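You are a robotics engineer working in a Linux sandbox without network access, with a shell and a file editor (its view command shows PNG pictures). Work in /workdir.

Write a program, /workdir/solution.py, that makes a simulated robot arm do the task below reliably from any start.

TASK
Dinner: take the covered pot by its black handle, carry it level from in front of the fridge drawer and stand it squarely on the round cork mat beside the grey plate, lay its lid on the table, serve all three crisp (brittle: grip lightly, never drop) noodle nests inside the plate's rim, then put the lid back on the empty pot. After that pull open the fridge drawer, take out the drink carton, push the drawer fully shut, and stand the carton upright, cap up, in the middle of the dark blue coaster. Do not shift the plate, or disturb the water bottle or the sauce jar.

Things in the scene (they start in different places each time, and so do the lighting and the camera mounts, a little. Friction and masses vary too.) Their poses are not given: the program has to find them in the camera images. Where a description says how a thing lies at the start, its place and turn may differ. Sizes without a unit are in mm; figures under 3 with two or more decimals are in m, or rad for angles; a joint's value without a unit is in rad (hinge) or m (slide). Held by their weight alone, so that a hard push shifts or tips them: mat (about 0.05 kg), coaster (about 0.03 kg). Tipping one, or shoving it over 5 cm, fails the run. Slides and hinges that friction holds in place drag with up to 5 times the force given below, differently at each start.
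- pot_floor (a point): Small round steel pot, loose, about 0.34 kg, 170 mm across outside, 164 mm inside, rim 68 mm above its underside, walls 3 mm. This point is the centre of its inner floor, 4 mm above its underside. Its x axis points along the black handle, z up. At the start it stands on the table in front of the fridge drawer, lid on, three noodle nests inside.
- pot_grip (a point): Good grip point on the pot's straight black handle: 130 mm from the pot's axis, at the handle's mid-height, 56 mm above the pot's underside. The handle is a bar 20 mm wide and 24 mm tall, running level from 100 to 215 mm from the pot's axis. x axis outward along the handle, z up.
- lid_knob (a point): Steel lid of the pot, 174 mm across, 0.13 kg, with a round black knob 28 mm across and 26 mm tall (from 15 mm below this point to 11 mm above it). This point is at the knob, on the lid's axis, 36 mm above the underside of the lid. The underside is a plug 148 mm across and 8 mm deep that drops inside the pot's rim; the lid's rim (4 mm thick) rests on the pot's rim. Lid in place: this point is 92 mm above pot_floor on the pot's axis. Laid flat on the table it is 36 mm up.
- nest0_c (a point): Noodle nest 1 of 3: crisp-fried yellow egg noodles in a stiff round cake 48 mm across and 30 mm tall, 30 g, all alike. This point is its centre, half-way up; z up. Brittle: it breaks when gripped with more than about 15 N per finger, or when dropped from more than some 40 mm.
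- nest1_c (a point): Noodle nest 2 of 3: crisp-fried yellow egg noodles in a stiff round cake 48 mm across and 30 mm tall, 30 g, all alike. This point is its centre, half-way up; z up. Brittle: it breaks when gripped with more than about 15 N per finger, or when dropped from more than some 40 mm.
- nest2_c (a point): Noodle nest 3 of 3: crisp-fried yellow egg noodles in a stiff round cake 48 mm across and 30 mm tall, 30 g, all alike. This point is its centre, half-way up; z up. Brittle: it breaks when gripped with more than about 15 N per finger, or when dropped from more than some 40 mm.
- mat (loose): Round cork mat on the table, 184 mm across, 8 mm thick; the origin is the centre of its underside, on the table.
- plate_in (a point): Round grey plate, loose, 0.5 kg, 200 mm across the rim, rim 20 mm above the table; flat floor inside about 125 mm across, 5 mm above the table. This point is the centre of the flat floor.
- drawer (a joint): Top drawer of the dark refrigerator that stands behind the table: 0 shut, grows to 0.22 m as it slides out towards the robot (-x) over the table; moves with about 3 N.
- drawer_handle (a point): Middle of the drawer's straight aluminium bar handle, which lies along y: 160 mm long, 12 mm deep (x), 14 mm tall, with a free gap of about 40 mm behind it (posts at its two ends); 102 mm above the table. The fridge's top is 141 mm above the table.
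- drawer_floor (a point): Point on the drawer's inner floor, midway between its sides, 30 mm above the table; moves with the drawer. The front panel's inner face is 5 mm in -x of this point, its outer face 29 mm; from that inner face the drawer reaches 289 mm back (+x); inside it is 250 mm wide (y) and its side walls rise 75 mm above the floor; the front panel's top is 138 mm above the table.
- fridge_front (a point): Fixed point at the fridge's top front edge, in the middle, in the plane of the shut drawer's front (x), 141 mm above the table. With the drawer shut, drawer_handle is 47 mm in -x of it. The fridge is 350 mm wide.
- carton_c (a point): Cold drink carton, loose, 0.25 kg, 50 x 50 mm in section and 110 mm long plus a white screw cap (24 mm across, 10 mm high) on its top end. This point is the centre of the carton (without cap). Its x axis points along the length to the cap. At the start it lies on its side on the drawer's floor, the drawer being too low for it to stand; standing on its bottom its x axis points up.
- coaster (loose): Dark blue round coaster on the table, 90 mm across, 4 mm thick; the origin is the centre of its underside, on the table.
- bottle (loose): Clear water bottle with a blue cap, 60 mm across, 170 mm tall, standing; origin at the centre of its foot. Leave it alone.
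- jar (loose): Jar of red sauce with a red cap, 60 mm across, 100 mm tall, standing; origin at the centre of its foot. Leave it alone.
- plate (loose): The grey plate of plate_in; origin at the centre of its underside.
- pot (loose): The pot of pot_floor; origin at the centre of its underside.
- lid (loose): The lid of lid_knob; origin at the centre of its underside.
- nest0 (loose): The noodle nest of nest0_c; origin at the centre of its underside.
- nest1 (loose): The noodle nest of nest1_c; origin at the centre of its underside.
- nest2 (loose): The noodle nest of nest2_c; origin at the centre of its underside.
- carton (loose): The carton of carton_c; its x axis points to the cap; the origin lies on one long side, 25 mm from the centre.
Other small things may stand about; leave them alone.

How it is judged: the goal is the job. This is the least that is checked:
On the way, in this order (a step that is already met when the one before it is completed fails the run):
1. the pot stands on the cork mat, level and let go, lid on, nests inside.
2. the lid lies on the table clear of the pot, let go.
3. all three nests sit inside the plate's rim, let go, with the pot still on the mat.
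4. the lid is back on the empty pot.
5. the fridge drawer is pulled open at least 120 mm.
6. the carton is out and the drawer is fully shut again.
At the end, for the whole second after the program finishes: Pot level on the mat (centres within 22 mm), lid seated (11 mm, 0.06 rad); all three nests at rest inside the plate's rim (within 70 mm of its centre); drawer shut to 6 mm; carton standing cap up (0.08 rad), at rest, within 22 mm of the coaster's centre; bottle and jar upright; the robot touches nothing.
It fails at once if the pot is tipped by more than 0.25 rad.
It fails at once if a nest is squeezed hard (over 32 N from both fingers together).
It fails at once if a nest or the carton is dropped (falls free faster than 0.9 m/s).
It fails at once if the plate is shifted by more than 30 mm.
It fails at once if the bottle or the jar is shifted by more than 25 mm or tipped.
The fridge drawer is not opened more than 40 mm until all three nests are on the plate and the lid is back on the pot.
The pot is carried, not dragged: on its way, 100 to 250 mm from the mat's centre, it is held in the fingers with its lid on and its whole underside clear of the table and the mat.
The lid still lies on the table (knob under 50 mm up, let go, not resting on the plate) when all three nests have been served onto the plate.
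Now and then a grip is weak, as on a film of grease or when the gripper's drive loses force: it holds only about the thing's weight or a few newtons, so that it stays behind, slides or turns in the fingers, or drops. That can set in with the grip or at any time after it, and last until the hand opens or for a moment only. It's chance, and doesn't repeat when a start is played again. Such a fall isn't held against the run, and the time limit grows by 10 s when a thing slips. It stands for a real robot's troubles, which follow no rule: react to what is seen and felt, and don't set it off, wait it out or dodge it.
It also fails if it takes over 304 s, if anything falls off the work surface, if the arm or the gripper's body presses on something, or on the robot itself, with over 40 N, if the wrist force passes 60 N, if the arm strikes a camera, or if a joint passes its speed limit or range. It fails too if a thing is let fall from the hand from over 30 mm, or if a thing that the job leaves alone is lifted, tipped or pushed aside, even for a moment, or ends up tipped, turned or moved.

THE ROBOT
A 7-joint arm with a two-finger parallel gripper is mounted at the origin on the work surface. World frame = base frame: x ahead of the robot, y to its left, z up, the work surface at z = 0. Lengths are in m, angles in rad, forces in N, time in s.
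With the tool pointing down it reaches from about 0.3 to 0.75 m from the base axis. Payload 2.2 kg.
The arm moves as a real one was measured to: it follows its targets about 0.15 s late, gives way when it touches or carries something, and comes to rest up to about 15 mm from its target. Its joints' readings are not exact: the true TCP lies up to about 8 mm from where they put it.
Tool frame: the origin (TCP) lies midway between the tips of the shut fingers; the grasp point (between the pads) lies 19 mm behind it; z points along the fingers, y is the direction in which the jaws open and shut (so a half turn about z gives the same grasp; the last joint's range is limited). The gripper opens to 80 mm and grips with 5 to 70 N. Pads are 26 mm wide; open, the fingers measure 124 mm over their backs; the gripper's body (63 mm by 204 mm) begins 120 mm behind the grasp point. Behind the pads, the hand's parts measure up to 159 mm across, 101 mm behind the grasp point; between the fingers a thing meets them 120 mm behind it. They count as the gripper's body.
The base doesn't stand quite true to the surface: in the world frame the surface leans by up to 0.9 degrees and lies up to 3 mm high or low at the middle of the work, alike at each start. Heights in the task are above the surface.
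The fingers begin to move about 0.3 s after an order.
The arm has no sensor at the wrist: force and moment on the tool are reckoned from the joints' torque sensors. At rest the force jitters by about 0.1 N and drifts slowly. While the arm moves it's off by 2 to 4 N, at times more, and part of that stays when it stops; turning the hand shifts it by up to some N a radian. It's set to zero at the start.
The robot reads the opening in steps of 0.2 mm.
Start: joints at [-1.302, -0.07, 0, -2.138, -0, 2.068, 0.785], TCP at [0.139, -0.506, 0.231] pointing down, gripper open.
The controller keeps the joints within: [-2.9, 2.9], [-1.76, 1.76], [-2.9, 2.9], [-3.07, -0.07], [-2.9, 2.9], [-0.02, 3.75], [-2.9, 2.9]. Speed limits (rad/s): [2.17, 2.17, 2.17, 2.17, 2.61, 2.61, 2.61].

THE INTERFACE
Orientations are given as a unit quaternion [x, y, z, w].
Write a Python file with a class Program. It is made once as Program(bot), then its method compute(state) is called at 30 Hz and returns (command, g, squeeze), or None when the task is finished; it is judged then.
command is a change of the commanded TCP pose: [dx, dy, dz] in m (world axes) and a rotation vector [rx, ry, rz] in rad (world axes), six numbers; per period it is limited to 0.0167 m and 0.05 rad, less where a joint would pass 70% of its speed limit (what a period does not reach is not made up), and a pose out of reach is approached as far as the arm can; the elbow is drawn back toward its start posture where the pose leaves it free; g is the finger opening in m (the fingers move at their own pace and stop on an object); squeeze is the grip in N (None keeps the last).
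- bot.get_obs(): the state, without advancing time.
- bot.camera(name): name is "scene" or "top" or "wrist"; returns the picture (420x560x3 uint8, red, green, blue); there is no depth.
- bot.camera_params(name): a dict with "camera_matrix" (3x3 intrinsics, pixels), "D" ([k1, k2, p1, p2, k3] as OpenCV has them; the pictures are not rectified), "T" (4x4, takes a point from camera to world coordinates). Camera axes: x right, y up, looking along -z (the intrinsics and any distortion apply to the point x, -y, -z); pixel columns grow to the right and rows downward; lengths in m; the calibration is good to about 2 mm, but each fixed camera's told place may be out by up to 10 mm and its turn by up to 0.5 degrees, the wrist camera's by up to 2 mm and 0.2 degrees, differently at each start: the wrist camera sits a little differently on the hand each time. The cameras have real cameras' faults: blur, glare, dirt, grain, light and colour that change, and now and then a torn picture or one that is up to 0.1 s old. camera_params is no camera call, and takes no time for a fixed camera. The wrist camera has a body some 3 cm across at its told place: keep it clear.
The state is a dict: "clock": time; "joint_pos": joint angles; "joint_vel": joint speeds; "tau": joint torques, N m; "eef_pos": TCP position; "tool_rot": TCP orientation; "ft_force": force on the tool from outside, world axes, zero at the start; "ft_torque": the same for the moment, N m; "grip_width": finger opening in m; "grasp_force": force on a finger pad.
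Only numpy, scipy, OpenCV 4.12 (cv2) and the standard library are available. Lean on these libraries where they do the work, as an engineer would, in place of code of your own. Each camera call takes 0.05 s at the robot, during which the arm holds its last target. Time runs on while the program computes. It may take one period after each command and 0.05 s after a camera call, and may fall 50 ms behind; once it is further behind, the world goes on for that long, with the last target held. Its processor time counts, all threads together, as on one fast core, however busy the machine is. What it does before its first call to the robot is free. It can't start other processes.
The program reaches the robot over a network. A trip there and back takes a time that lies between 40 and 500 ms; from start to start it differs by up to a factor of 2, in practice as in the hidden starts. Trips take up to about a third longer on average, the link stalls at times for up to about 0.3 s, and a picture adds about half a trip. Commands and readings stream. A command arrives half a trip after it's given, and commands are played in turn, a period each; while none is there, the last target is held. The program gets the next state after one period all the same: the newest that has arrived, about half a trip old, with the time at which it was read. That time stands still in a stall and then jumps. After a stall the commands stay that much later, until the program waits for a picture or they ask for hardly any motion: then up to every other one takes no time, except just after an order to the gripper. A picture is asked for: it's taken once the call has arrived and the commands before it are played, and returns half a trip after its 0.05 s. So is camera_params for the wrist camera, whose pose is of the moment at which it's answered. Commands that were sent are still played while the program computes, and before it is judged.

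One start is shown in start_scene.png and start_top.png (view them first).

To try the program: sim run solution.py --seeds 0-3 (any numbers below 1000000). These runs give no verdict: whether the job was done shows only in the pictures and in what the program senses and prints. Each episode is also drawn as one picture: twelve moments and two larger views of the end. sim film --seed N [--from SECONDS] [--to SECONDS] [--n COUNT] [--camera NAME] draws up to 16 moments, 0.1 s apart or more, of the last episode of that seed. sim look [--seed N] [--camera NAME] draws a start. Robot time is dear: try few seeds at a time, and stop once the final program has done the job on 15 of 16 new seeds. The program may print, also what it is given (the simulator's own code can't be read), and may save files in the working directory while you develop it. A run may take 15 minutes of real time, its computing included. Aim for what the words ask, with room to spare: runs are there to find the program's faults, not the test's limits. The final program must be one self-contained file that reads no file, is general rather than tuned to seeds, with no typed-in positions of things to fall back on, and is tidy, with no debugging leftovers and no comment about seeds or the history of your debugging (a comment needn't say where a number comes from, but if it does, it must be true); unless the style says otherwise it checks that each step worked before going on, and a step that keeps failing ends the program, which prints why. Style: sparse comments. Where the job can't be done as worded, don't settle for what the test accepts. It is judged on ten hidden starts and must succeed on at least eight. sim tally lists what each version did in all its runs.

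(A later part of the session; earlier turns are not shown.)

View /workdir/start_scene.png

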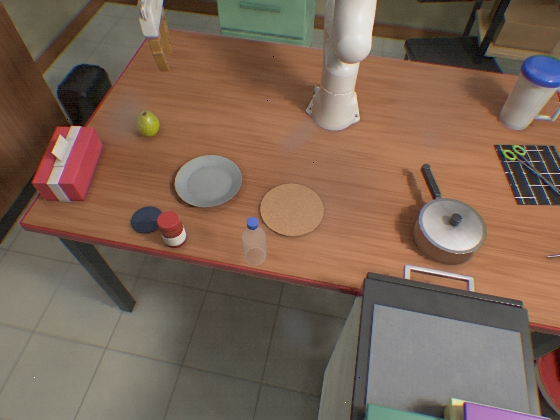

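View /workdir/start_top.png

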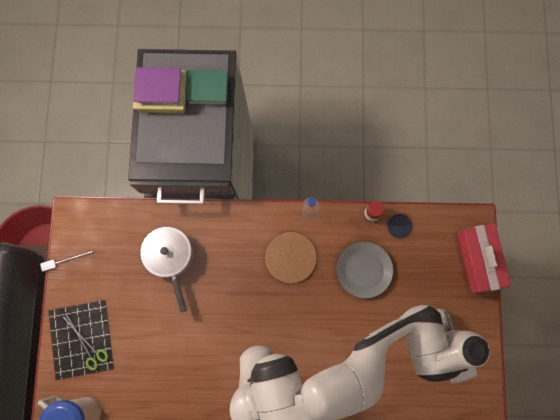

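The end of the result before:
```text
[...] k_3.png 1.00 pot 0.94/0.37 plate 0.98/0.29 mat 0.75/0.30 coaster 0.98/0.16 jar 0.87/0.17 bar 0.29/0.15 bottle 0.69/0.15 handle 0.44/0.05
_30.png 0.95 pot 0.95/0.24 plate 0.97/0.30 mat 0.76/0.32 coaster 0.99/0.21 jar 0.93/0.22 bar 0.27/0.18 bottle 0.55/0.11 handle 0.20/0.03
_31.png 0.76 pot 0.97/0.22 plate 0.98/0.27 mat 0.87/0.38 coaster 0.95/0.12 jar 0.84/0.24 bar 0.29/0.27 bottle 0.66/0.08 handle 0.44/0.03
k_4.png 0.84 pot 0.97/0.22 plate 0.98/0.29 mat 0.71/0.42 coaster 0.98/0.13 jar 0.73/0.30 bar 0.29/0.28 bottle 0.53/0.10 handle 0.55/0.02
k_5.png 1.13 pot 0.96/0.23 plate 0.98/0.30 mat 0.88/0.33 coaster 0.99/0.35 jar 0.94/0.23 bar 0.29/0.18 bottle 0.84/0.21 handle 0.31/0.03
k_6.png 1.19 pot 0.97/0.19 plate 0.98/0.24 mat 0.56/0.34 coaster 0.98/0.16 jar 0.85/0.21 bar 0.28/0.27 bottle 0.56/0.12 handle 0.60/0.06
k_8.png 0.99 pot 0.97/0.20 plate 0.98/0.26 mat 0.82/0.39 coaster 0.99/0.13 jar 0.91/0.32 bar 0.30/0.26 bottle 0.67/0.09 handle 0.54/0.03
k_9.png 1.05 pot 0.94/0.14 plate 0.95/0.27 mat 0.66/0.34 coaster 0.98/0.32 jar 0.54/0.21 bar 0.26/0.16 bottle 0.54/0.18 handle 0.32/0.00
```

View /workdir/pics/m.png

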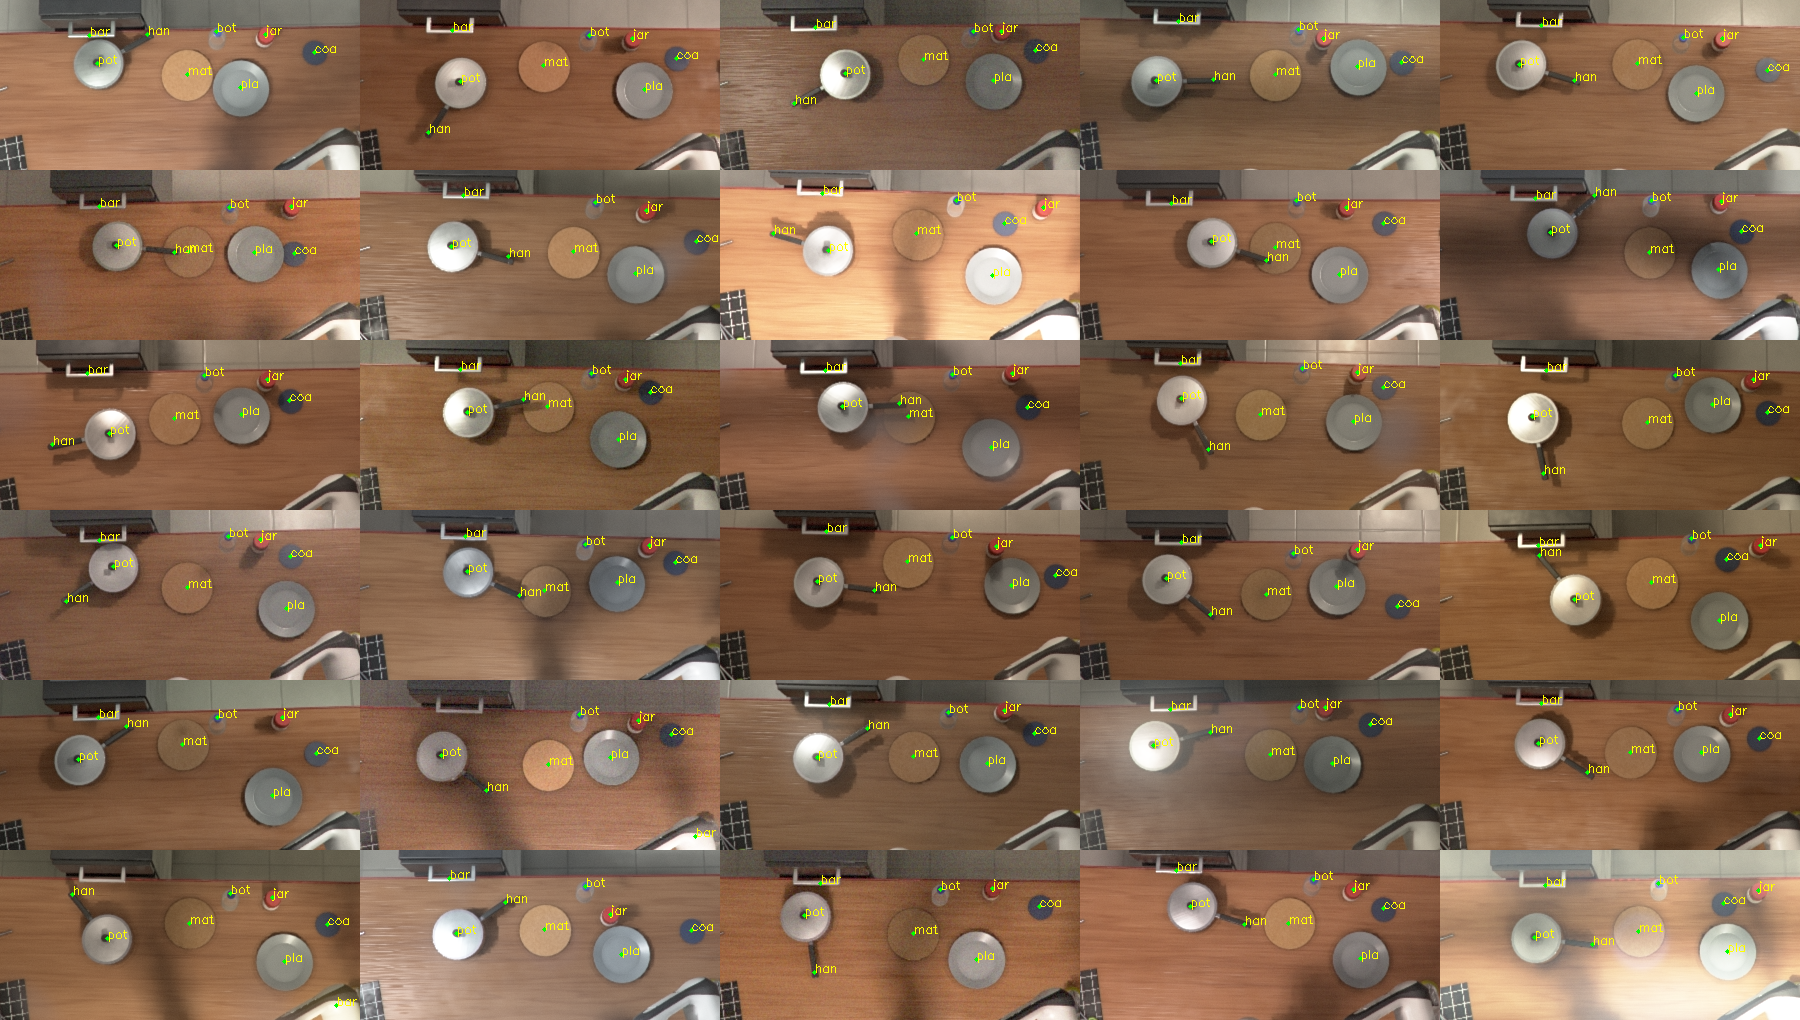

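```bash
cd /workdir; cat > dev/p1.py <<'E'
import numpy as np, cv2, pickle
from scipy.spatial.transform import Rotation as Rot
def down(yaw): return Rot.from_euler('z',yaw)*Rot.from_euler('x',np.pi)
class Program:
    def __init__(s,bot):
        s.bot=bot; s.gen=s.run(); s.g=.08; s.log=[]; s.pics=[]; s.sq=20
    def compute(s,st):
        s.st=st
        try: c=next(s.gen)
        except StopIteration:
            pickle.dump((s.log,s.pics),open('/workdir/dev/e1.pkl','wb')); return None
        s.log.append((st,s.p.copy(),s.R.as_quat(),s.g))
        return c,s.g,s.sq
    def wait(s,t):
        for _ in range(int(t*30)): yield np.zeros(6)
    def move(s,p,R,T):
        p0,R0=s.p,s.R; w=(R*R0.inv()).as_rotvec(); n=int(T*30)
        for i in range(1,n+1):
            u=i/n; u=u**3*(10-15*u+6*u*u)
            pn=p0+u*(np.array(p)-p0); Rn=Rot.from_rotvec(w*u)*R0
            c=np.r_[pn-s.p,(Rn*s.R.inv()).as_rotvec()]; s.p,s.R=pn,Rn
            yield c
    def pic(s):
        t=s.bot.get_obs()['clock']
        im=s.bot.camera('wrist'); t1=s.bot.get_obs()['clock']; p=s.bot.camera_params('wrist'); o=s.bot.get_obs()
        print('pic',s.st['clock'],t,t1,o['clock'])
        s.pics.append((im,p,o))
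    def run(s):
        s.p=s.st['eef_pos'].copy(); s.R=Rot.from_quat(s.st['tool_rot'])
        for p,y,T in [((.42,-.40,.25),-.7,2),((.42,-.25,.23),-.5,1.5),((.45,0,.23),0,1.5),((.42,.33,.25),0,2),((.55,.33,.22),0,1.5),((.42,.33,.2),1.5,2.5)]:
            yield from s.move(p,down(y),T); yield from s.wait(1.3); s.pic()
        yield from s.move((.35,.15,.2),down(0),2.5); yield from s.wait(1)
        yield from s.move((.30,.15,.06),down(0),1.5); yield from s.wait(1)
        for d in [(0,0,-.002),(0,0,-.002),(0,0,.002),(0,0,.002),(.002,0,0),(.002,0,0),(0,.002,0),(0,.002,0),(0,-.005,0)]:
            yield from s.move(s.p+d,s.R,.2); yield from s.wait(.6)
        yield from s.move(s.p+(0,0,-.075),s.R,4); yield from s.wait(.6); s.pic()
        yield from s.move(s.p+(0,0,.1),s.R,1)
        for g in (.05,.028,0,.08):
            s.g=g; yield from s.wait(1.5); s.pic()
E
sim run dev/p1.py --seeds 0; python3 -c "import matplotlib; print(matplotlib.__version__)"
```

```text
seed 0: ran (46.66 s)
  peaks (forces smoothed over 0.04 s; joint_speed as a share of its limit): {'wrist_N': 28.8, 'joint_speed': 0.39}
  printed:
    pic 3.2833 3.2833 3.4 3.4417
    pic 6.2417 6.2417 6.3583 6.4
    pic 9.2 9.2 9.3167 9.3583
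    pic 12.6583 12.6583 12.775 12.8167
    pic 15.6167 15.6167 15.7333 15.775
    pic 19.575 19.575 19.6917 19.7333
    pic 37.5333 37.5333 37.6667 37.7083
    pic 40.2083 40.2083 40.325 40.3667
    pic 41.8667 41.8667 41.9833 42.025
    pic 43.525 43.525 43.6417 43.6833
    pic 45.1833 45.1833 45.3 45.3417
seed 0 drawn, picture: /workdir/pics/film_3_0.png
1 run
Traceback (most recent call last):
  File "<string>", line 1, in <module>
    import matplotlib; print(matplotlib.__version__)
    ^^^^^^^^^^^^^^^^^
ModuleNotFoundError: No module named 'matplotlib'
```

```bash
cd /workdir; cat > dev/t3.py <<'E'
import pickle,numpy as np,cv2
from scipy.spatial.transform import Rotation as Rot
np.set_printoptions(precision=1,suppress=True,linewidth=200)
log,pics=pickle.load(open('dev/e1.pkl','rb'))
for i,(st,p,q,g) in enumerate(log):
    if (i%6==0 and st['clock']<38) or (st['clock']>38.5 and i%3==0 and (st['clock']<40 or st['clock']>43.6)):
        print('%.2f'%st['clock'],p*1e3,'err',(st['eef_pos']-p)*1e3,(Rot.from_quat(st['tool_rot'])*Rot.from_quat(q).inv()).as_rotvec()*1e3,'F',st['ft_force'],'%.0f %.1f'%(g*1e3,st['grip_width']*1e3))
ims=[p[0][...,::-1] for p in pics];ims.append(ims[0]*0)
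cv2.imwrite('pics/m.png',np.vstack([np.hstack(ims[i*3:i*3+3]) for i in range(4)]))
E
python3 dev/t3.py
```

View /workdir/pics/m.png

```text
0.00 [ 139.1 -505.   230. ] err [-0. -0. -0.] [ 0.  0. -0.] F [0. 0. 0.] 80 80.5
0.18 [ 142.8 -503.6  230.3] err [-3.7 -1.4 -0.3] [ 0.  0. -8.] F [ 0.  -0.   0.1] 80 80.5
0.38 [ 159.2 -497.5  231.5] err [-18.4  -7.   -1.4] [  0.1   0.3 -39.6] F [-1.  -0.7  0.1] 80 80.2
0.58 [ 191.3 -485.5  233.8] err [-34.9 -14.4  -3.7] [ -0.1   1.5 -77.3] F [-2.3  0.4 -1.9] 80 80.0
0.78 [ 236.5 -468.6  237. ] err [-47.9 -20.1  -6.9] [  -0.7    3.7 -108.5] F [-2.7  1.7 -0.4] 80 80.0
0.98 [ 288.3 -449.2  240.6] err [-54.7 -22.5  -7.8] [  -7.6    3.4 -127.5] F [-1.1  0.7 -0.9] 80 80.0
1.18 [ 338.8 -430.3  244.2] err [-53.7 -20.2  -4.4] [ -21.4   -3.6 -130.9] F [-2.4  1.4 -0.6] 80 80.0
1.38 [ 380.2 -414.9  247.2] err [-44.4 -14.6  -2.3] [ -27.2  -12.9 -120.4] F [-2.5  1.8 -2.3] 80 80.0
1.58 [ 407.1 -404.8  249.1] err [-28.1  -8.1  -2.3] [-21.2 -20.7 -95.6] F [-2.6  0.8 -0.8] 80 80.0
1.78 [ 418.6 -400.5  249.9] err [-10.7  -1.9  -1.8] [-12.9 -25.1 -59.1] F [-3.2  0.7 -1. ] 80 80.0
1.98 [ 420. -400.  250.] err [ 0.8  1.6 -1.2] [ -8.1 -24.4 -30.2] F [-2.4  1.2 -1.6] 80 80.0
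2.18 [ 420. -400.  250.] err [ 2.6  1.7 -1. ] [ -6.1 -22.3 -21.4] F [-3.7  1.3 -2.5] 80 80.0
2.38 [ 420. -400.  250.] err [ 1.9  1.1 -0.9] [ -6.2 -21.2 -20.3] F [-4.4  1.3 -2.6] 80 80.0
2.58 [ 420. -400.  250.] err [ 2.   1.2 -0.9] [ -6.7 -20.6 -19.6] F [-4.   1.2 -2.5] 80 80.0
2.78 [ 420. -400.  250.] err [ 1.8  1.  -1. ] [ -7.2 -20.  -19.4] F [-4.   1.1 -2.8] 80 80.0
2.98 [ 420. -400.  250.] err [ 1.7  0.8 -1. ] [ -7.7 -19.5 -19.2] F [-3.9  1.  -2.5] 80 80.0
3.18 [ 420. -400.  250.] err [ 1.7  0.7 -1. ] [ -8.2 -19.1 -19. ] F [-3.6  0.8 -2.7] 80 80.0
3.54 [ 420.  -399.1  249.9] err [ 1.6 -0.3 -0.9] [ -8.8 -18.4 -19.9] F [-4.   1.  -2.3] 80 80.0
3.74 [ 420.  -388.5  248.5] err [  1.7 -10.5   0.4] [ -8.5 -17.8 -33. ] F [-4.4  0.9 -2.4] 80 80.0
3.94 [ 420.  -363.4  245.1] err [  4.6 -29.3   2.5] [ -3.8 -12.9 -54.8] F [-5.4 -0.2 -0.8] 80 80.0
4.14 [ 420.  -328.1  240.4] err [  7.7 -43.7   0.2] [  6.5   2.1 -70.8] F [-3.8 -0.7 -0.5] 80 80.0
4.34 [ 420.  -292.   235.6] err [  5.6 -44.1   1.8] [ 10.8  20.8 -70.5] F [-6.  -0.9 -2.2] 80 80.0
4.54 [ 420.  -264.7  232. ] err [  0.6 -32.1   2.6] [ 10.8  38.4 -52.9] F [-4.9  0.1  0.2] 80 80.0
4.74 [ 420.  -251.7  230.2] err [ -1.7 -16.3   0.4] [  7.3  40.1 -30.4] F [-5.2 -0.4 -0.9] 80 80.0
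4.94 [ 420. -250.  230.] err [-3.3 -4.5 -1.4] [  2.5  37.3 -12.7] F [-5.7  0.3 -1.6] 80 80.0
5.14 [ 420. -250.  230.] err [-3.6 -2.4 -1.9] [-0.6 34.6 -9. ] F [-5.7 -1.  -1.2] 80 80.0
5.34 [ 420. -250.  230.] err [-3.6 -2.8 -1.9] [-0.3 33.3 -9.8] F [-5.9 -1.2 -0.9] 80 80.0
5.54 [ 420. -250.  230.] err [-3.4 -2.4 -1.8] [ 0.9 32.3 -9.3] F [-5.7 -1.5 -1. ] 80 80.0
5.74 [ 420. -250.  230.] err [-3.3 -2.2 -1.8] [ 2.1 31.5 -9. ] F [-5.6 -1.4 -0.8] 80 80.0
5.94 [ 420. -250.  230.] err [-3.1 -1.9 -1.8] [ 3.2 30.7 -8.7] F [-5.5 -1.5 -1.1] 80 80.0
6.14 [ 420. -250.  230.] err [-3.  -1.7 -1.8] [ 4.2 30.  -8.4] F [-5.5 -1.1 -1.2] 80 80.0
6.50 [ 420.2 -248.5  230. ] err [-3.  -2.9 -1.7] [  5.6  29.  -11.1] F [-5.2 -0.9 -1. ] 80 80.0
6.70 [ 422.3 -230.9  230. ] err [ -4.8 -19.5  -1.9] [  5.6  29.2 -44.2] F [-5.2 -0.7 -1.1] 80 80.0
6.90 [ 427.3 -189.   230. ] err [ -6.7 -48.3  -3.1] [   4.7   32.8 -101.4] F [-5.9 -1.7  1.3] 80 80.0
7.10 [ 434.4 -130.2  230. ] err [ -6.4 -67.4  -3.3] [   1.8   35.1 -144.3] F [-6.5 -1.  -0.1] 80 80.0
7.30 [441.6 -69.9 230. ] err [ -5.7 -66.7  -2.3] [  -2.6   33.6 -152.5] F [-5.8 -3.9 -1.1] 80 80.0
7.50 [447.1 -24.4 230. ] err [ -6.1 -50.2  -1.5] [  -8.5   30.6 -123.5] F [-5.6 -0.4  0.6] 80 80.0
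7.70 [449.7  -2.9 230. ] err [ -5.3 -25.4  -1.3] [-12.8  28.7 -70.2] F [-6.3 -1.1 -1. ] 80 80.0
7.90 [450.   0. 230.] err [-4.3 -6.5 -1.4] [-14.7  27.  -27.1] F [-6.3 -1.9 -0.1] 80 80.0
8.10 [450.   0. 230.] err [-3.9 -2.9 -1.2] [-13.9  25.8 -16.2] F [-6.3 -2.4 -0.3] 80 80.0
8.30 [450.   0. 230.] err [-3.8 -3.4 -0.6] [ -9.4  24.6 -16.6] F [-7.  -3.1  0.1] 80 80.0
8.50 [450.   0. 230.] err [-3.7 -2.1 -0.2] [ -4.9  23.6 -14.7] F [-6.8 -3.   0.2] 80 80.0
8.70 [450.   0. 230.] err [-3.9 -1.2 -0. ] [ -0.5  23.3 -13.7] F [-7.2 -3.2  0.1] 80 80.0
8.90 [450.   0. 230.] err [-4.1 -0.4  0.1] [  3.5  23.  -12.8] F [-7.1 -3.  -0.1] 80 80.0
9.10 [450.   0. 230.] err [-4.2  0.4  0.2] [  7.3  22.7 -11.8] F [-7.7 -3.6 -0.1] 80 80.0
9.46 [449.9   0.9 230.1] err [-4.3  0.2  0.3] [11.1 22.2 -9.6] F [-7.6 -3.6  0.2] 80 80.0
9.66 [448.9  11.7 230.7] err [ -3.3 -10.   -0.4] [11.5 22.1 -7.5] F [-7.7 -4.7  0.2] 80 80.0
9.86 [446.3  40.2 232.4] err [ -0.9 -30.2  -2.1] [11.8 22.2  4. ] F [-7.1 -4.2  0.6] 80 80.0
10.06 [442.2  86.3 235.2] err [  2.  -51.   -5.1] [ 8.  23.1 11.7] F [-6.6 -3.1  0.1] 80 80.0
10.26 [436.9 144.4 238.8] err [  3.  -65.4  -8. ] [-6.1 20.4 20.1] F [-7.2 -4.9 -0.7] 80 80.0
10.46 [431.3 205.8 242.5] err [  2.3 -70.5  -5.4] [-14.3   3.2  24.5] F [-6.5 -2.3 -1.9] 80 80.0
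10.66 [426.3 260.7 245.8] err [ -0.4 -65.8  -2. ] [-15.2 -14.6  25.3] F [-6.2 -4.3 -0.5] 80 80.0
10.86 [422.6 301.4 248.3] err [ -2.1 -49.3  -1.7] [ -2.1 -17.5  21.3] F [-7.8 -1.9 -0.2] 80 80.0
11.06 [420.6 323.7 249.6] err [ -2.8 -26.2  -1.7] [ 16.9 -13.1  14.9] F [-7.3 -3.  -0.1] 80 80.0
11.26 [420.  329.9 250. ] err [-1.6 -7.1 -1.8] [ 22.3 -13.2  11. ] F [-8.7 -3.3 -1.2] 80 80.0
11.46 [420. 330. 250.] err [-1.3  0.7 -1.8] [ 20.2 -10.3   8.4] F [-7.8 -2.8 -1.5] 80 80.0
11.66 [420. 330. 250.] err [-0.5 -0.4 -1.3] [19.4 -8.5  6.2] F [-7.9 -2.6 -1. ] 80 80.0
11.86 [420. 330. 250.] err [-0.8 -0.3 -1. ] [19.4 -8.2  6.1] F [-7.4 -2.5 -1.3] 80 80.0
12.06 [420. 330. 250.] err [-0.9 -0.2 -1. ] [19.6 -8.1  6.2] F [-6.9 -2.6 -1.5] 80 80.0
12.26 [420. 330. 250.] err [-0.9 -0.3 -1. ] [19.7 -7.7  6.2] F [-7.  -2.5 -1.5] 80 80.0
12.46 [420. 330. 250.] err [-1.  -0.2 -1. ] [19.9 -7.5  6.2] F [-7.2 -2.4 -1.5] 80 80.0
12.66 [420. 330. 250.] err [-1.  -0.2 -1. ] [20.1 -7.3  6.3] F [-6.8 -2.3 -1.2] 80 80.0
13.02 [423.8 330.  249.1] err [-4.9 -0.1 -0.2] [20.2 -7.1  6.4] F [-6.7 -2.5 -1.2] 80 80.0
13.22 [439.3 330.  245.5] err [-18.4  -1.    3.1] [19.4 -7.5  5.1] F [-7.3 -2.8 -1. ] 80 80.0
13.42 [466.3 330.  239.3] err [-33.6  -3.3   7.4] [17.2 -8.3 -3.7] F [-9.8 -1.7 -0.2] 80 80.0
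13.62 [498.4 330.  231.9] err [-41.4  -5.3   9.1] [ 14.7  -7.5 -18.8] F [-7.5 -3.8 -1.1] 80 80.0
13.82 [526.8 330.  225.3] err [-38.   -5.3   7.4] [ 16.   -7.5 -23.3] F [-7.5 -3.1 -0.5] 80 80.0
14.02 [544.5 330.  221.3] err [-24.6  -3.4   3.5] [ 20.2 -11.2 -23.5] F [-6.6 -2.2 -1.7] 80 80.0
14.22 [549.9 330.  220. ] err [-9.  -1.2 -0.6] [ 23.1 -12.6 -22.6] F [-7.5 -2.9 -0.6] 80 80.0
14.42 [550. 330. 220.] err [-1.8 -0.1 -1.8] [ 22.   -8.9 -21.4] F [-7.1 -3.3 -0.3] 80 80.0
14.62 [550. 330. 220.] err [-1.7  0.6 -0.9] [ 19.7  -7.8 -20. ] F [-7.6 -3.9 -0.7] 80 80.0
14.82 [550. 330. 220.] err [-1.6  0.2 -0.9] [ 17.9  -8.2 -19.8] F [-7.5 -3.7 -1.1] 80 80.0
15.02 [550. 330. 220.] err [-1.4 -0.2 -0.9] [ 16.5  -8.9 -19.5] F [-7.4 -3.6 -1. ] 80 80.0
15.22 [550. 330. 220.] err [-1.3 -0.4 -1. ] [ 15.3  -9.6 -19.1] F [-7.6 -3.9 -0.7] 80 80.0
15.42 [550. 330. 220.] err [-1.1 -0.7 -1. ] [ 14.2 -10.3 -18.8] F [-7.9 -4.  -0.9] 80 80.0
15.62 [550. 330. 220.] err [-1.  -0.9 -1. ] [ 13.2 -10.9 -18.6] F [-7.4 -4.2 -0.8] 80 80.0
15.97 [549.1 330.  219.9] err [ 0.1 -1.1 -0.9] [ 12.  -11.6 -28.7] F [-7.4 -3.5 -1. ] 80 80.0
16.18 [544.9 330.  219.2] err [ 4.1 -1.  -0.3] [ 11.6 -11.2 -70. ] F [-7.2 -3.5 -1.2] 80 80.0
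16.38 [536.1 330.  217.9] err [11.1  0.3  0.8] [  10.3   -8.6 -134.3] F [-8.4 -3.6  0.1] 80 80.0
16.57 [522.7 330.  215.8] err [19.6  1.9 -0.9] [   5.6   -1.6 -204.3] F [-6.1 -3.5 -0.8] 80 80.0
16.77 [505.7 330.  213.2] err [24.5  1.7 -1.9] [  -3.4    8.9 -264.4] F [-6.4 -4.5 -1.9] 80 80.0
16.98 [486.6 330.  210.2] err [24.   0.4  0.3] [ -13.1   19.8 -302.4] F [-7.9 -6.  -0.5] 80 80.0
17.18 [467.4 330.  207.3] err [22.3 -1.1  1. ] [ -21.3   26.5 -312.4] F [-7.8 -6.7 -0.8] 80 80.0
17.38 [449.9 330.  204.6] err [20.6 -1.7  0.3] [ -24.3   25.6 -292.5] F [-7.  -9.1 -0.5] 80 80.0
17.57 [435.8 330.  202.4] err [17.1 -2.7 -0.1] [ -26.5   22.7 -246. ] F [-6.8 -8.9 -2.3] 80 80.0
17.77 [426.3 330.  201. ] err [12.4 -3.9 -0.8] [ -27.8   19.4 -181. ] F [-6.6 -8.4 -0.7] 80 80.0
17.98 [421.3 330.  200.2] err [ 7.3 -4.6 -1.5] [ -28.1   16.6 -109.9] F [ -5.1 -11.    0.5] 80 80.0
18.18 [420. 330. 200.] err [ 3.1 -4.9 -2.1] [-27.6  14.5 -50. ] F [ -3.9 -10.   -1. ] 80 80.0
18.38 [420. 330. 200.] err [ 1.3 -4.8 -2.3] [-26.8  13.1 -20.6] F [ -4.6 -11.8  -0.7] 80 80.0
18.57 [420. 330. 200.] err [ 1.3 -4.9 -2.4] [-26.4  12.7 -14.7] F [ -4.1 -12.1   0. ] 80 80.0
18.77 [420. 330. 200.] err [ 1.4 -4.9 -2.4] [-26.3  12.6 -13.7] F [ -4.4 -11.8  -0.5] 80 80.0
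18.98 [420. 330. 200.] err [ 1.4 -4.8 -2.4] [-26.4  12.5 -13.6] F [ -4.3 -12.1  -0.5] 80 80.0
19.18 [420. 330. 200.] err [ 1.4 -4.9 -2.4] [-26.4  12.5 -13.6] F [ -4.1 -11.9  -0.5] 80 80.0
19.38 [420. 330. 200.] err [ 1.4 -4.9 -2.4] [-26.4  12.5 -13.6] F [ -4.2 -11.9  -0.5] 80 80.0
19.57 [420. 330. 200.] err [ 1.4 -4.9 -2.4] [-26.4  12.5 -13.6] F [ -4.  -11.9  -0.5] 80 80.0
19.93 [419.5 328.7 200. ] err [ 1.9 -3.6 -2.4] [-26.4  12.6  -3. ] F [ -4.2 -11.7  -0.5] 80 80.0
20.13 [417.2 322.9 200. ] err [ 4.1  1.2 -2.6] [-26.5  13.7  44.2] F [ -4.3 -10.7  -0.2] 80 80.0
20.33 [412.5 310.7 200. ] err [ 7.9  7.8 -3. ] [-27.2  17.1 125.8] F [ -4.1 -10.7  -0.3] 80 80.0
20.53 [405.3 292.2 200. ] err [11.  15.2 -3.1] [-29.   21.1 199.9] F [ -4.  -10.5  -0.3] 80 80.0
20.73 [396.1 268.7 200. ] err [12.8 21.7 -3. ] [-30.7  25.4 260.8] F [-5.7 -8.4  1.3] 80 80.0
20.93 [385.9 242.2 200. ] err [13.7 25.2 -2.8] [-31.2  29.7 299.3] F [-7.4 -8.1 -2.1] 80 80.0
21.13 [375.5 215.6 200. ] err [13.6 24.9 -2.7] [-31.1  33.  309.5] F [-6.9 -8.  -0.4] 80 80.0
21.33 [366.1 191.4 200. ] err [12.  22.1 -2.5] [-31.   34.1 290.9] F [-7.8 -5.9  0.5] 80 80.0
21.53 [358.5 171.9 200. ] err [ 9.6 16.9 -2.4] [-29.3  32.4 245.7] F [-8.  -5.2 -1.4] 80 80.0
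21.73 [353.4 158.7 200. ] err [ 6.7 10.3 -2.4] [-26.5  28.7 182. ] F [-7.  -2.9 -0.8] 80 80.0
21.93 [350.7 151.8 200. ] err [ 3.7  3.5 -2.4] [-23.8  24.4 112.2] F [-7.6 -3.5  0.7] 80 80.0
22.13 [350. 150. 200.] err [ 1.1 -1.9 -2.3] [-22.3  21.1  53.5] F [-7.4 -3.  -1.2] 80 80.0
22.33 [350. 150. 200.] err [-0.3 -3.9 -2.2] [-21.9  19.6  25. ] F [-7.  -2.2 -1. ] 80 80.0
22.53 [350. 150. 200.] err [-0.4 -4.  -2.3] [-22.   19.6  18.8] F [-6.9 -1.8 -0.8] 80 80.0
22.73 [350. 150. 200.] err [-0.4 -4.  -2.3] [-22.   19.6  17.5] F [-6.9 -1.8 -1. ] 80 80.0
22.93 [350. 150. 200.] err [-0.4 -4.  -2.3] [-22.   19.6  17. ] F [-6.8 -1.7 -1. ] 80 80.0
23.13 [350. 150. 200.] err [-0.4 -4.  -2.3] [-22.   19.5  16.6] F [-6.7 -2.  -0.8] 80 80.0
23.33 [349.7 150.  199.1] err [-0.1 -4.  -1.4] [-22.   19.5  16.3] F [-6.8 -1.9 -0.9] 80 80.0
23.53 [346.2 150.  189.3] err [ 3.  -4.2  8. ] [-22.4  20.5  16. ] F [-6.6 -1.9 -0.4] 80 80.0
23.73 [337.8 150.  165.9] err [ 7.  -6.  24.1] [-24.8  26.5  15.1] F [-6.9 -4.1  0. ] 80 80.0
23.93 [326.  150.  132.9] err [ 9.8 -9.1 36.1] [-25.2  27.5  13.7] F [-6.2 -1.6 -0.5] 80 80.0
24.13 [314.  150.   99.2] err [ 8.2 -9.8 38.7] [-24.4  24.6  14.7] F [-6.4 -2.8 -0.5] 80 80.0
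24.33 [304.9 150.   73.7] err [  4.4 -10.   30.2] [-23.4  22.4  15.4] F [-6.7 -4.3  0.2] 80 80.0
24.53 [300.6 150.   61.6] err [-0.3 -9.9 15.5] [-21.8  20.   15.3] F [-8.  -1.8 -0.7] 80 80.0
24.73 [300. 150.  60.] err [-3.1 -9.3  3.3] [-20.2  17.6  14.9] F [-9.4 -2.3 -0.2] 80 80.0
24.93 [300. 150.  60.] err [-2.5 -8.8  1.1] [-18.7  15.2  14.3] F [-8.6 -1.8 -0.2] 80 80.0
25.13 [300. 150.  60.] err [-2.3 -8.6  1.1] [-18.3  14.5  14.1] F [-8.4 -2.3 -0.5] 80 80.0
25.33 [300. 150.  60.] err [-2.3 -8.6  1.1] [-18.3  14.5  14.1] F [-8.5 -2.3 -0.6] 80 80.0
25.53 [300. 150.  60.] err [-2.3 -8.6  1.1] [-18.3  14.5  14.1] F [-8.5 -2.3 -0.4] 80 80.0
25.73 [300.  150.   59.9] err [-2.3 -8.6  1.2] [-18.3  14.5  14.1] F [-8.4 -2.4 -0.3] 80 80.0
25.93 [300. 150.  58.] err [-2.3 -8.6  3.1] [-18.2  14.4  14.1] F [-8.4 -2.5 -0.3] 80 80.0
26.13 [300. 150.  58.] err [-2.3 -8.6  2.6] [-17.7  13.4  14.1] F [-8.1 -2.6 -0. ] 80 80.0
26.33 [300. 150.  58.] err [-2.3 -8.6  2.2] [-17.7  13.4  14.1] F [-8.2 -2.9 -0.3] 80 80.0
26.53 [300.  150.   57.9] err [-2.3 -8.6  2.3] [-17.6  13.3  14.1] F [-8.3 -3.  -0.2] 80 80.0
26.73 [300. 150.  56.] err [-2.3 -8.6  4.2] [-17.6  13.2  14.1] F [-8.3 -3.1 -0.3] 80 80.0
26.92 [300. 150.  56.] err [-2.5 -8.7  2.8] [-17.4  13.   14.1] F [-8.4 -3.7 -0.6] 80 80.0
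27.13 [300. 150.  56.] err [-2.5 -8.6  2. ] [-17.4  13.4  14. ] F [-7.9 -3.3 -0.7] 80 80.0
27.33 [300.  150.   56.1] err [-2.4 -8.6  2. ] [-17.3  13.2  14. ] F [-7.7 -3.  -0.7] 80 80.0
27.53 [300. 150.  58.] err [-2.4 -8.6  0. ] [-17.3  13.2  14. ] F [-7.7 -3.  -0.6] 80 80.0
27.73 [300. 150.  58.] err [-2.4 -8.6  0. ] [-17.3  13.2  14. ] F [-7.7 -3.  -0.7] 80 80.0
27.93 [300. 150.  58.] err [-2.4 -8.6  0. ] [-17.3  13.2  14. ] F [-7.8 -3.1 -0.6] 80 80.0
28.13 [300.  150.   58.1] err [-2.4 -8.6 -0. ] [-17.3  13.2  14. ] F [-7.8 -3.  -0.6] 80 80.0
28.33 [300. 150.  60.] err [-2.4 -8.6 -2. ] [-17.3  13.2  14. ] F [-7.7 -3.  -0.7] 80 80.0
28.53 [300. 150.  60.] err [-2.4 -8.6 -2. ] [-17.3  13.2  14. ] F [-7.7 -3.  -0.6] 80 80.0
28.73 [300. 150.  60.] err [-2.4 -8.6 -2. ] [-17.3  13.2  14. ] F [-7.7 -3.  -0.7] 80 80.0
28.93 [300.1 150.   60. ] err [-2.5 -8.6 -2. ] [-17.3  13.2  14. ] F [-7.7 -3.  -0.7] 80 80.0
29.13 [302. 150.  60.] err [-4.4 -8.6 -2. ] [-17.3  13.2  14. ] F [-7.8 -3.1 -0.7] 80 80.0
29.33 [302. 150.  60.] err [-3.3 -8.  -1.2] [-16.4  11.3  14. ] F [-7.4 -3.1 -0.8] 80 80.0
29.53 [302. 150.  60.] err [-3.  -7.9 -1.1] [-16.2  10.9  14. ] F [-7.7 -3.1 -1.3] 80 80.0
29.73 [302.1 150.   60. ] err [-3.1 -7.9 -1.1] [-16.2  10.9  14. ] F [-7.6 -3.1 -1.3] 80 80.0
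29.93 [304. 150.  60.] err [-5.  -7.9 -1.1] [-16.2  10.9  14. ] F [-7.6 -3.  -1.3] 80 80.0
30.13 [304. 150.  60.] err [-3.8 -7.3 -0.3] [-15.3   8.9  14.1] F [-7.2 -3.1 -0.8] 80 80.0
30.15 [304. 150.  60.] err [-3.8 -7.3 -0.2] [-15.2   8.8  14.1] F [-7.1 -3.2 -0.7] 80 80.0
30.53 [304.  150.1  60. ] err [-3.6 -7.3 -0.1] [-15.1   8.5  14.1] F [-6.9 -3.1 -0.8] 80 80.0
30.73 [304. 152.  60.] err [-3.6 -9.2 -0.1] [-15.1   8.5  14.1] F [-6.9 -3.1 -0.8] 80 80.0
30.93 [304. 152.  60.] err [-3.1 -9.   0.2] [-14.7   7.7  13.8] F [-7.1 -3.2 -0.3] 80 80.0
31.13 [304. 152.  60.] err [-3.  -8.9  0.3] [-14.6   7.5  13.6] F [-7.1 -3.5 -0.4] 80 80.0
31.33 [304.  152.1  60. ] err [-3.  -9.   0.3] [-14.6   7.5  13.6] F [-6.9 -3.4 -0.3] 80 80.0
31.53 [304. 154.  60.] err [ -3.  -10.9   0.3] [-14.6   7.5  13.5] F [-6.9 -3.5 -0.4] 80 80.0
31.73 [304. 154.  60.] err [-3.  -9.4  0.7] [-14.5   6.2  14. ] F [-6.6 -3.5 -0. ] 80 80.0
31.93 [304. 154.  60.] err [-3.  -9.   0.7] [-14.5   6.   14. ] F [-6.7 -3.5 -0.1] 80 80.0
32.13 [304.  153.8  60. ] err [-3.  -8.8  0.7] [-14.5   6.   14. ] F [-6.7 -3.5 -0.1] 80 80.0
32.33 [304. 149.  60.] err [-3.  -4.   0.7] [-14.5   6.   13.9] F [-6.8 -3.5  0. ] 80 80.0
32.53 [304. 149.  60.] err [-3.  -4.   0.7] [-14.5   6.   13.9] F [-6.7 -3.5 -0.2] 80 80.0
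32.73 [304. 149.  60.] err [-3.  -4.   0.7] [-14.5   6.   13.9] F [-6.8 -3.6 -0. ] 80 80.0
32.93 [304. 149.  60.] err [-3.  -4.   0.7] [-14.5   6.   13.9] F [-6.8 -3.6  0.1] 80 80.0
33.13 [304.  149.   59.9] err [-3.  -4.   0.9] [-14.5   6.   13.9] F [-6.7 -3.5  0. ] 80 80.0
33.33 [304.  149.   59.2] err [-3.  -4.   1.6] [-14.5   6.   13.9] F [-6.8 -3.5  0. ] 80 80.0
33.53 [304.  149.   57.7] err [-3.  -4.   3.1] [-14.5   6.   13.9] F [-6.8 -3.6  0.1] 80 80.0
33.73 [304.  149.   55.2] err [-3.3 -4.1  5.2] [-15.    7.1  13.9] F [-6.9 -3.1  0.1] 80 80.0
33.93 [304.  149.   51.6] err [-4.5 -4.6  6.9] [-16.8  11.5  14. ] F [-7.2 -3.9  0.8] 80 80.0
34.13 [304.  149.   46.9] err [-4.6 -4.5  8.3] [-16.9  12.6  14.1] F [-7.3 -3.6  0.6] 80 80.0
34.33 [304.  149.   41.4] err [-4.8 -4.5  9.4] [-16.6  13.2  14.2] F [-6.6 -3.4 -0.2] 80 80.0
34.53 [304.  149.   35.1] err [-5.  -4.3 10.4] [-15.9  13.4  14.4] F [-7.  -3.5  0.9] 80 80.0
34.73 [304.  149.   28.3] err [-5.1 -4.1 11.1] [-15.2  13.7  14.6] F [-6.8 -2.5  1.4] 80 80.0
34.93 [304.  149.   21.3] err [-5.3 -3.9 11.5] [-14.4  14.2  14.8] F [-6.2 -3.3 -0.3] 80 80.0
35.13 [304.  149.   14.4] err [-5.4 -3.6 11.5] [-13.5  14.6  14.9] F [-6.3 -2.4 -1.4] 80 80.0
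35.33 [304.  149.    7.7] err [-5.5 -3.3 11.2] [-12.7  15.1  15.1] F [-7.6 -3.2 -0.4] 80 80.0
35.53 [304.  149.    1.7] err [-5.7 -3.  10.5] [-11.7  15.5  15.2] F [-7.5 -4.4 -0.3] 80 80.0
35.73 [304.  149.   -3.6] err [-6.  -2.8  9.5] [-10.7  15.6  15.1] F [-8.  -3.3  1.5] 80 80.0
35.93 [304.  149.   -7.9] err [-5.6 -2.6 12.6] [-9.8 14.2 15. ] F [-12.7  -6.3  13.2] 80 80.0
36.13 [304.  149.  -11.1] err [-5.6 -2.6 15.5] [-8.9 12.2 15. ] F [-13.5  -6.7  18.2] 80 80.0
36.33 [304.  149.  -13.3] err [-5.5 -2.6 17.4] [-7.8 10.  15. ] F [-14.5  -6.8  22.2] 80 80.0
36.53 [304.  149.  -14.5] err [-5.5 -2.6 18.4] [-7.1  8.5 15. ] F [-15.4  -7.   25.1] 80 80.0
36.73 [304.  149.  -14.9] err [-5.5 -2.6 18.8] [-6.7  7.8 15. ] F [-16.4  -7.   26.8] 80 80.0
36.93 [304. 149. -15.] err [-5.5 -2.6 18.8] [-6.6  7.5 15. ] F [-16.4  -7.   27.5] 80 80.0
37.13 [304. 149. -15.] err [-5.5 -2.6 18.8] [-6.6  7.4 14.9] F [-16.5  -6.9  27.5] 80 80.0
37.33 [304. 149. -15.] err [-5.5 -2.6 18.8] [-6.6  7.4 14.8] F [-16.7  -6.7  27.6] 80 80.0
37.53 [304. 149. -15.] err [-5.5 -2.6 18.8] [-6.6  7.4 14.8] F [-16.8  -6.5  27.8] 80 80.0
37.91 [304.  149.   -6.3] err [-5.5 -2.6 10.1] [-6.6  7.4 14.7] F [-17.   -6.4  27.7] 80 80.0
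38.51 [304.  149.   81.5] err [  9.    1.1 -38.7] [-3.4 -5.5  7.9] F [-6.5 -2.3 -0.9] 80 80.0
38.61 [304.  149.   84.7] err [  9.6   0.8 -23.1] [-4.  -8.8  7.5] F [-7.6 -2.8 -1.1] 80 80.0
38.71 [304. 149.  85.] err [ 8.2 -0.4 -9.2] [ -4.3 -11.8   7. ] F [-6.6 -2.6  0.3] 50 80.0
38.81 [304. 149.  85.] err [ 6.9 -1.3 -1.7] [ -4.6 -13.2   6.8] F [-6.7 -3.7 -0.5] 50 80.0
38.91 [304. 149.  85.] err [ 5.4 -2.1 -0.8] [ -5.4 -12.1   6.7] F [-6.  -3.1 -1.2] 50 80.0
39.01 [304. 149.  85.] err [ 4.1 -2.8 -1.8] [-6.6 -9.7  6.7] F [-6.5 -2.  -0.9] 50 80.0
39.11 [304. 149.  85.] err [ 3.7 -3.  -2.1] [-6.9 -9.   6.6] F [-6.9 -1.5 -0.7] 50 77.3
39.21 [304. 149.  85.] err [ 3.7 -3.  -2.1] [-6.9 -9.   6.6] F [-6.9 -1.6 -0.7] 50 68.3
39.31 [304. 149.  85.] err [ 3.7 -3.  -2.1] [-6.9 -9.   6.6] F [-6.7 -1.6 -0.6] 50 58.6
39.41 [304. 149.  85.] err [ 3.7 -3.  -2.1] [-6.9 -9.   6.6] F [-6.8 -1.5 -0.7] 50 51.2
39.51 [304. 149.  85.] err [ 3.7 -3.  -2.1] [-6.9 -9.   6.6] F [-6.8 -1.5 -0.6] 50 50.1
39.61 [304. 149.  85.] err [ 3.7 -3.  -2.1] [-6.9 -9.   6.6] F [-6.8 -1.4 -0.5] 50 50.1
39.71 [304. 149.  85.] err [ 3.7 -3.  -2.1] [-6.9 -9.   6.6] F [-6.8 -1.5 -0.5] 50 50.1
39.81 [304. 149.  85.] err [ 3.7 -3.  -2.1] [-6.9 -9.   6.6] F [-6.8 -1.5 -0.4] 50 50.1
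39.91 [304. 149.  85.] err [ 3.7 -3.  -2.1] [-6.9 -9.   6.6] F [-6.9 -1.5 -0.3] 50 50.1
43.78 [304. 149.  85.] err [ 3.7 -3.1 -2.1] [-6.7 -8.9  6.3] F [-7.  -1.1 -0.4] 80 0.5
43.88 [304. 149.  85.] err [ 3.7 -3.1 -2.1] [-6.7 -8.9  6.3] F [-6.8 -1.1 -0.4] 80 0.5
43.98 [304. 149.  85.] err [ 3.7 -3.  -2.1] [-6.7 -8.9  6.3] F [-6.7 -1.2 -0.6] 80 0.5
44.08 [304. 149.  85.] err [ 3.7 -3.  -2.1] [-6.6 -8.9  6.3] F [-6.8 -1.3 -0.5] 80 3.2
44.18 [304. 149.  85.] err [ 3.7 -3.  -2.1] [-6.6 -8.9  6.3] F [-6.8 -1.2 -0.6] 80 12.2
44.28 [304. 149.  85.] err [ 3.7 -3.  -2.1] [-6.6 -8.9  6.3] F [-6.8 -1.1 -0.5] 80 21.9
44.38 [304. 149.  85.] err [ 3.7 -3.  -2.1] [-6.5 -8.9  6.3] F [-6.8 -1.3 -0.6] 80 32.0
44.48 [304. 149.  85.] err [ 3.7 -3.  -2.1] [-6.5 -8.8  6.3] F [-6.8 -1.2 -0.6] 80 41.9
44.58 [304. 149.  85.] err [ 3.7 -3.  -2.1] [-6.5 -8.8  6.3] F [-6.9 -1.2 -0.6] 80 52.0
44.68 [304. 149.  85.] err [ 3.7 -3.  -2.1] [-6.4 -8.8  6.3] F [-6.9 -1.2 -0.6] 80 61.9
44.78 [304. 149.  85.] err [ 3.7 -3.  -2.1] [-6.4 -8.8  6.3] F [-6.9 -1.1 -0.6] 80 72.0
44.88 [304. 149.  85.] err [ 3.7 -3.  -2.1] [-6.4 -8.8  6.2] F [-6.9 -1.2 -0.6] 80 78.9
44.98 [304. 149.  85.] err [ 3.7 -3.  -2.1] [-6.4 -8.8  6.2] F [-6.8 -1.2 -0.7] 80 79.8
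45.08 [304. 149.  85.] err [ 3.7 -3.  -2.1] [-6.3 -8.8  6.2] F [-6.9 -1.3 -0.6] 80 80.0
```

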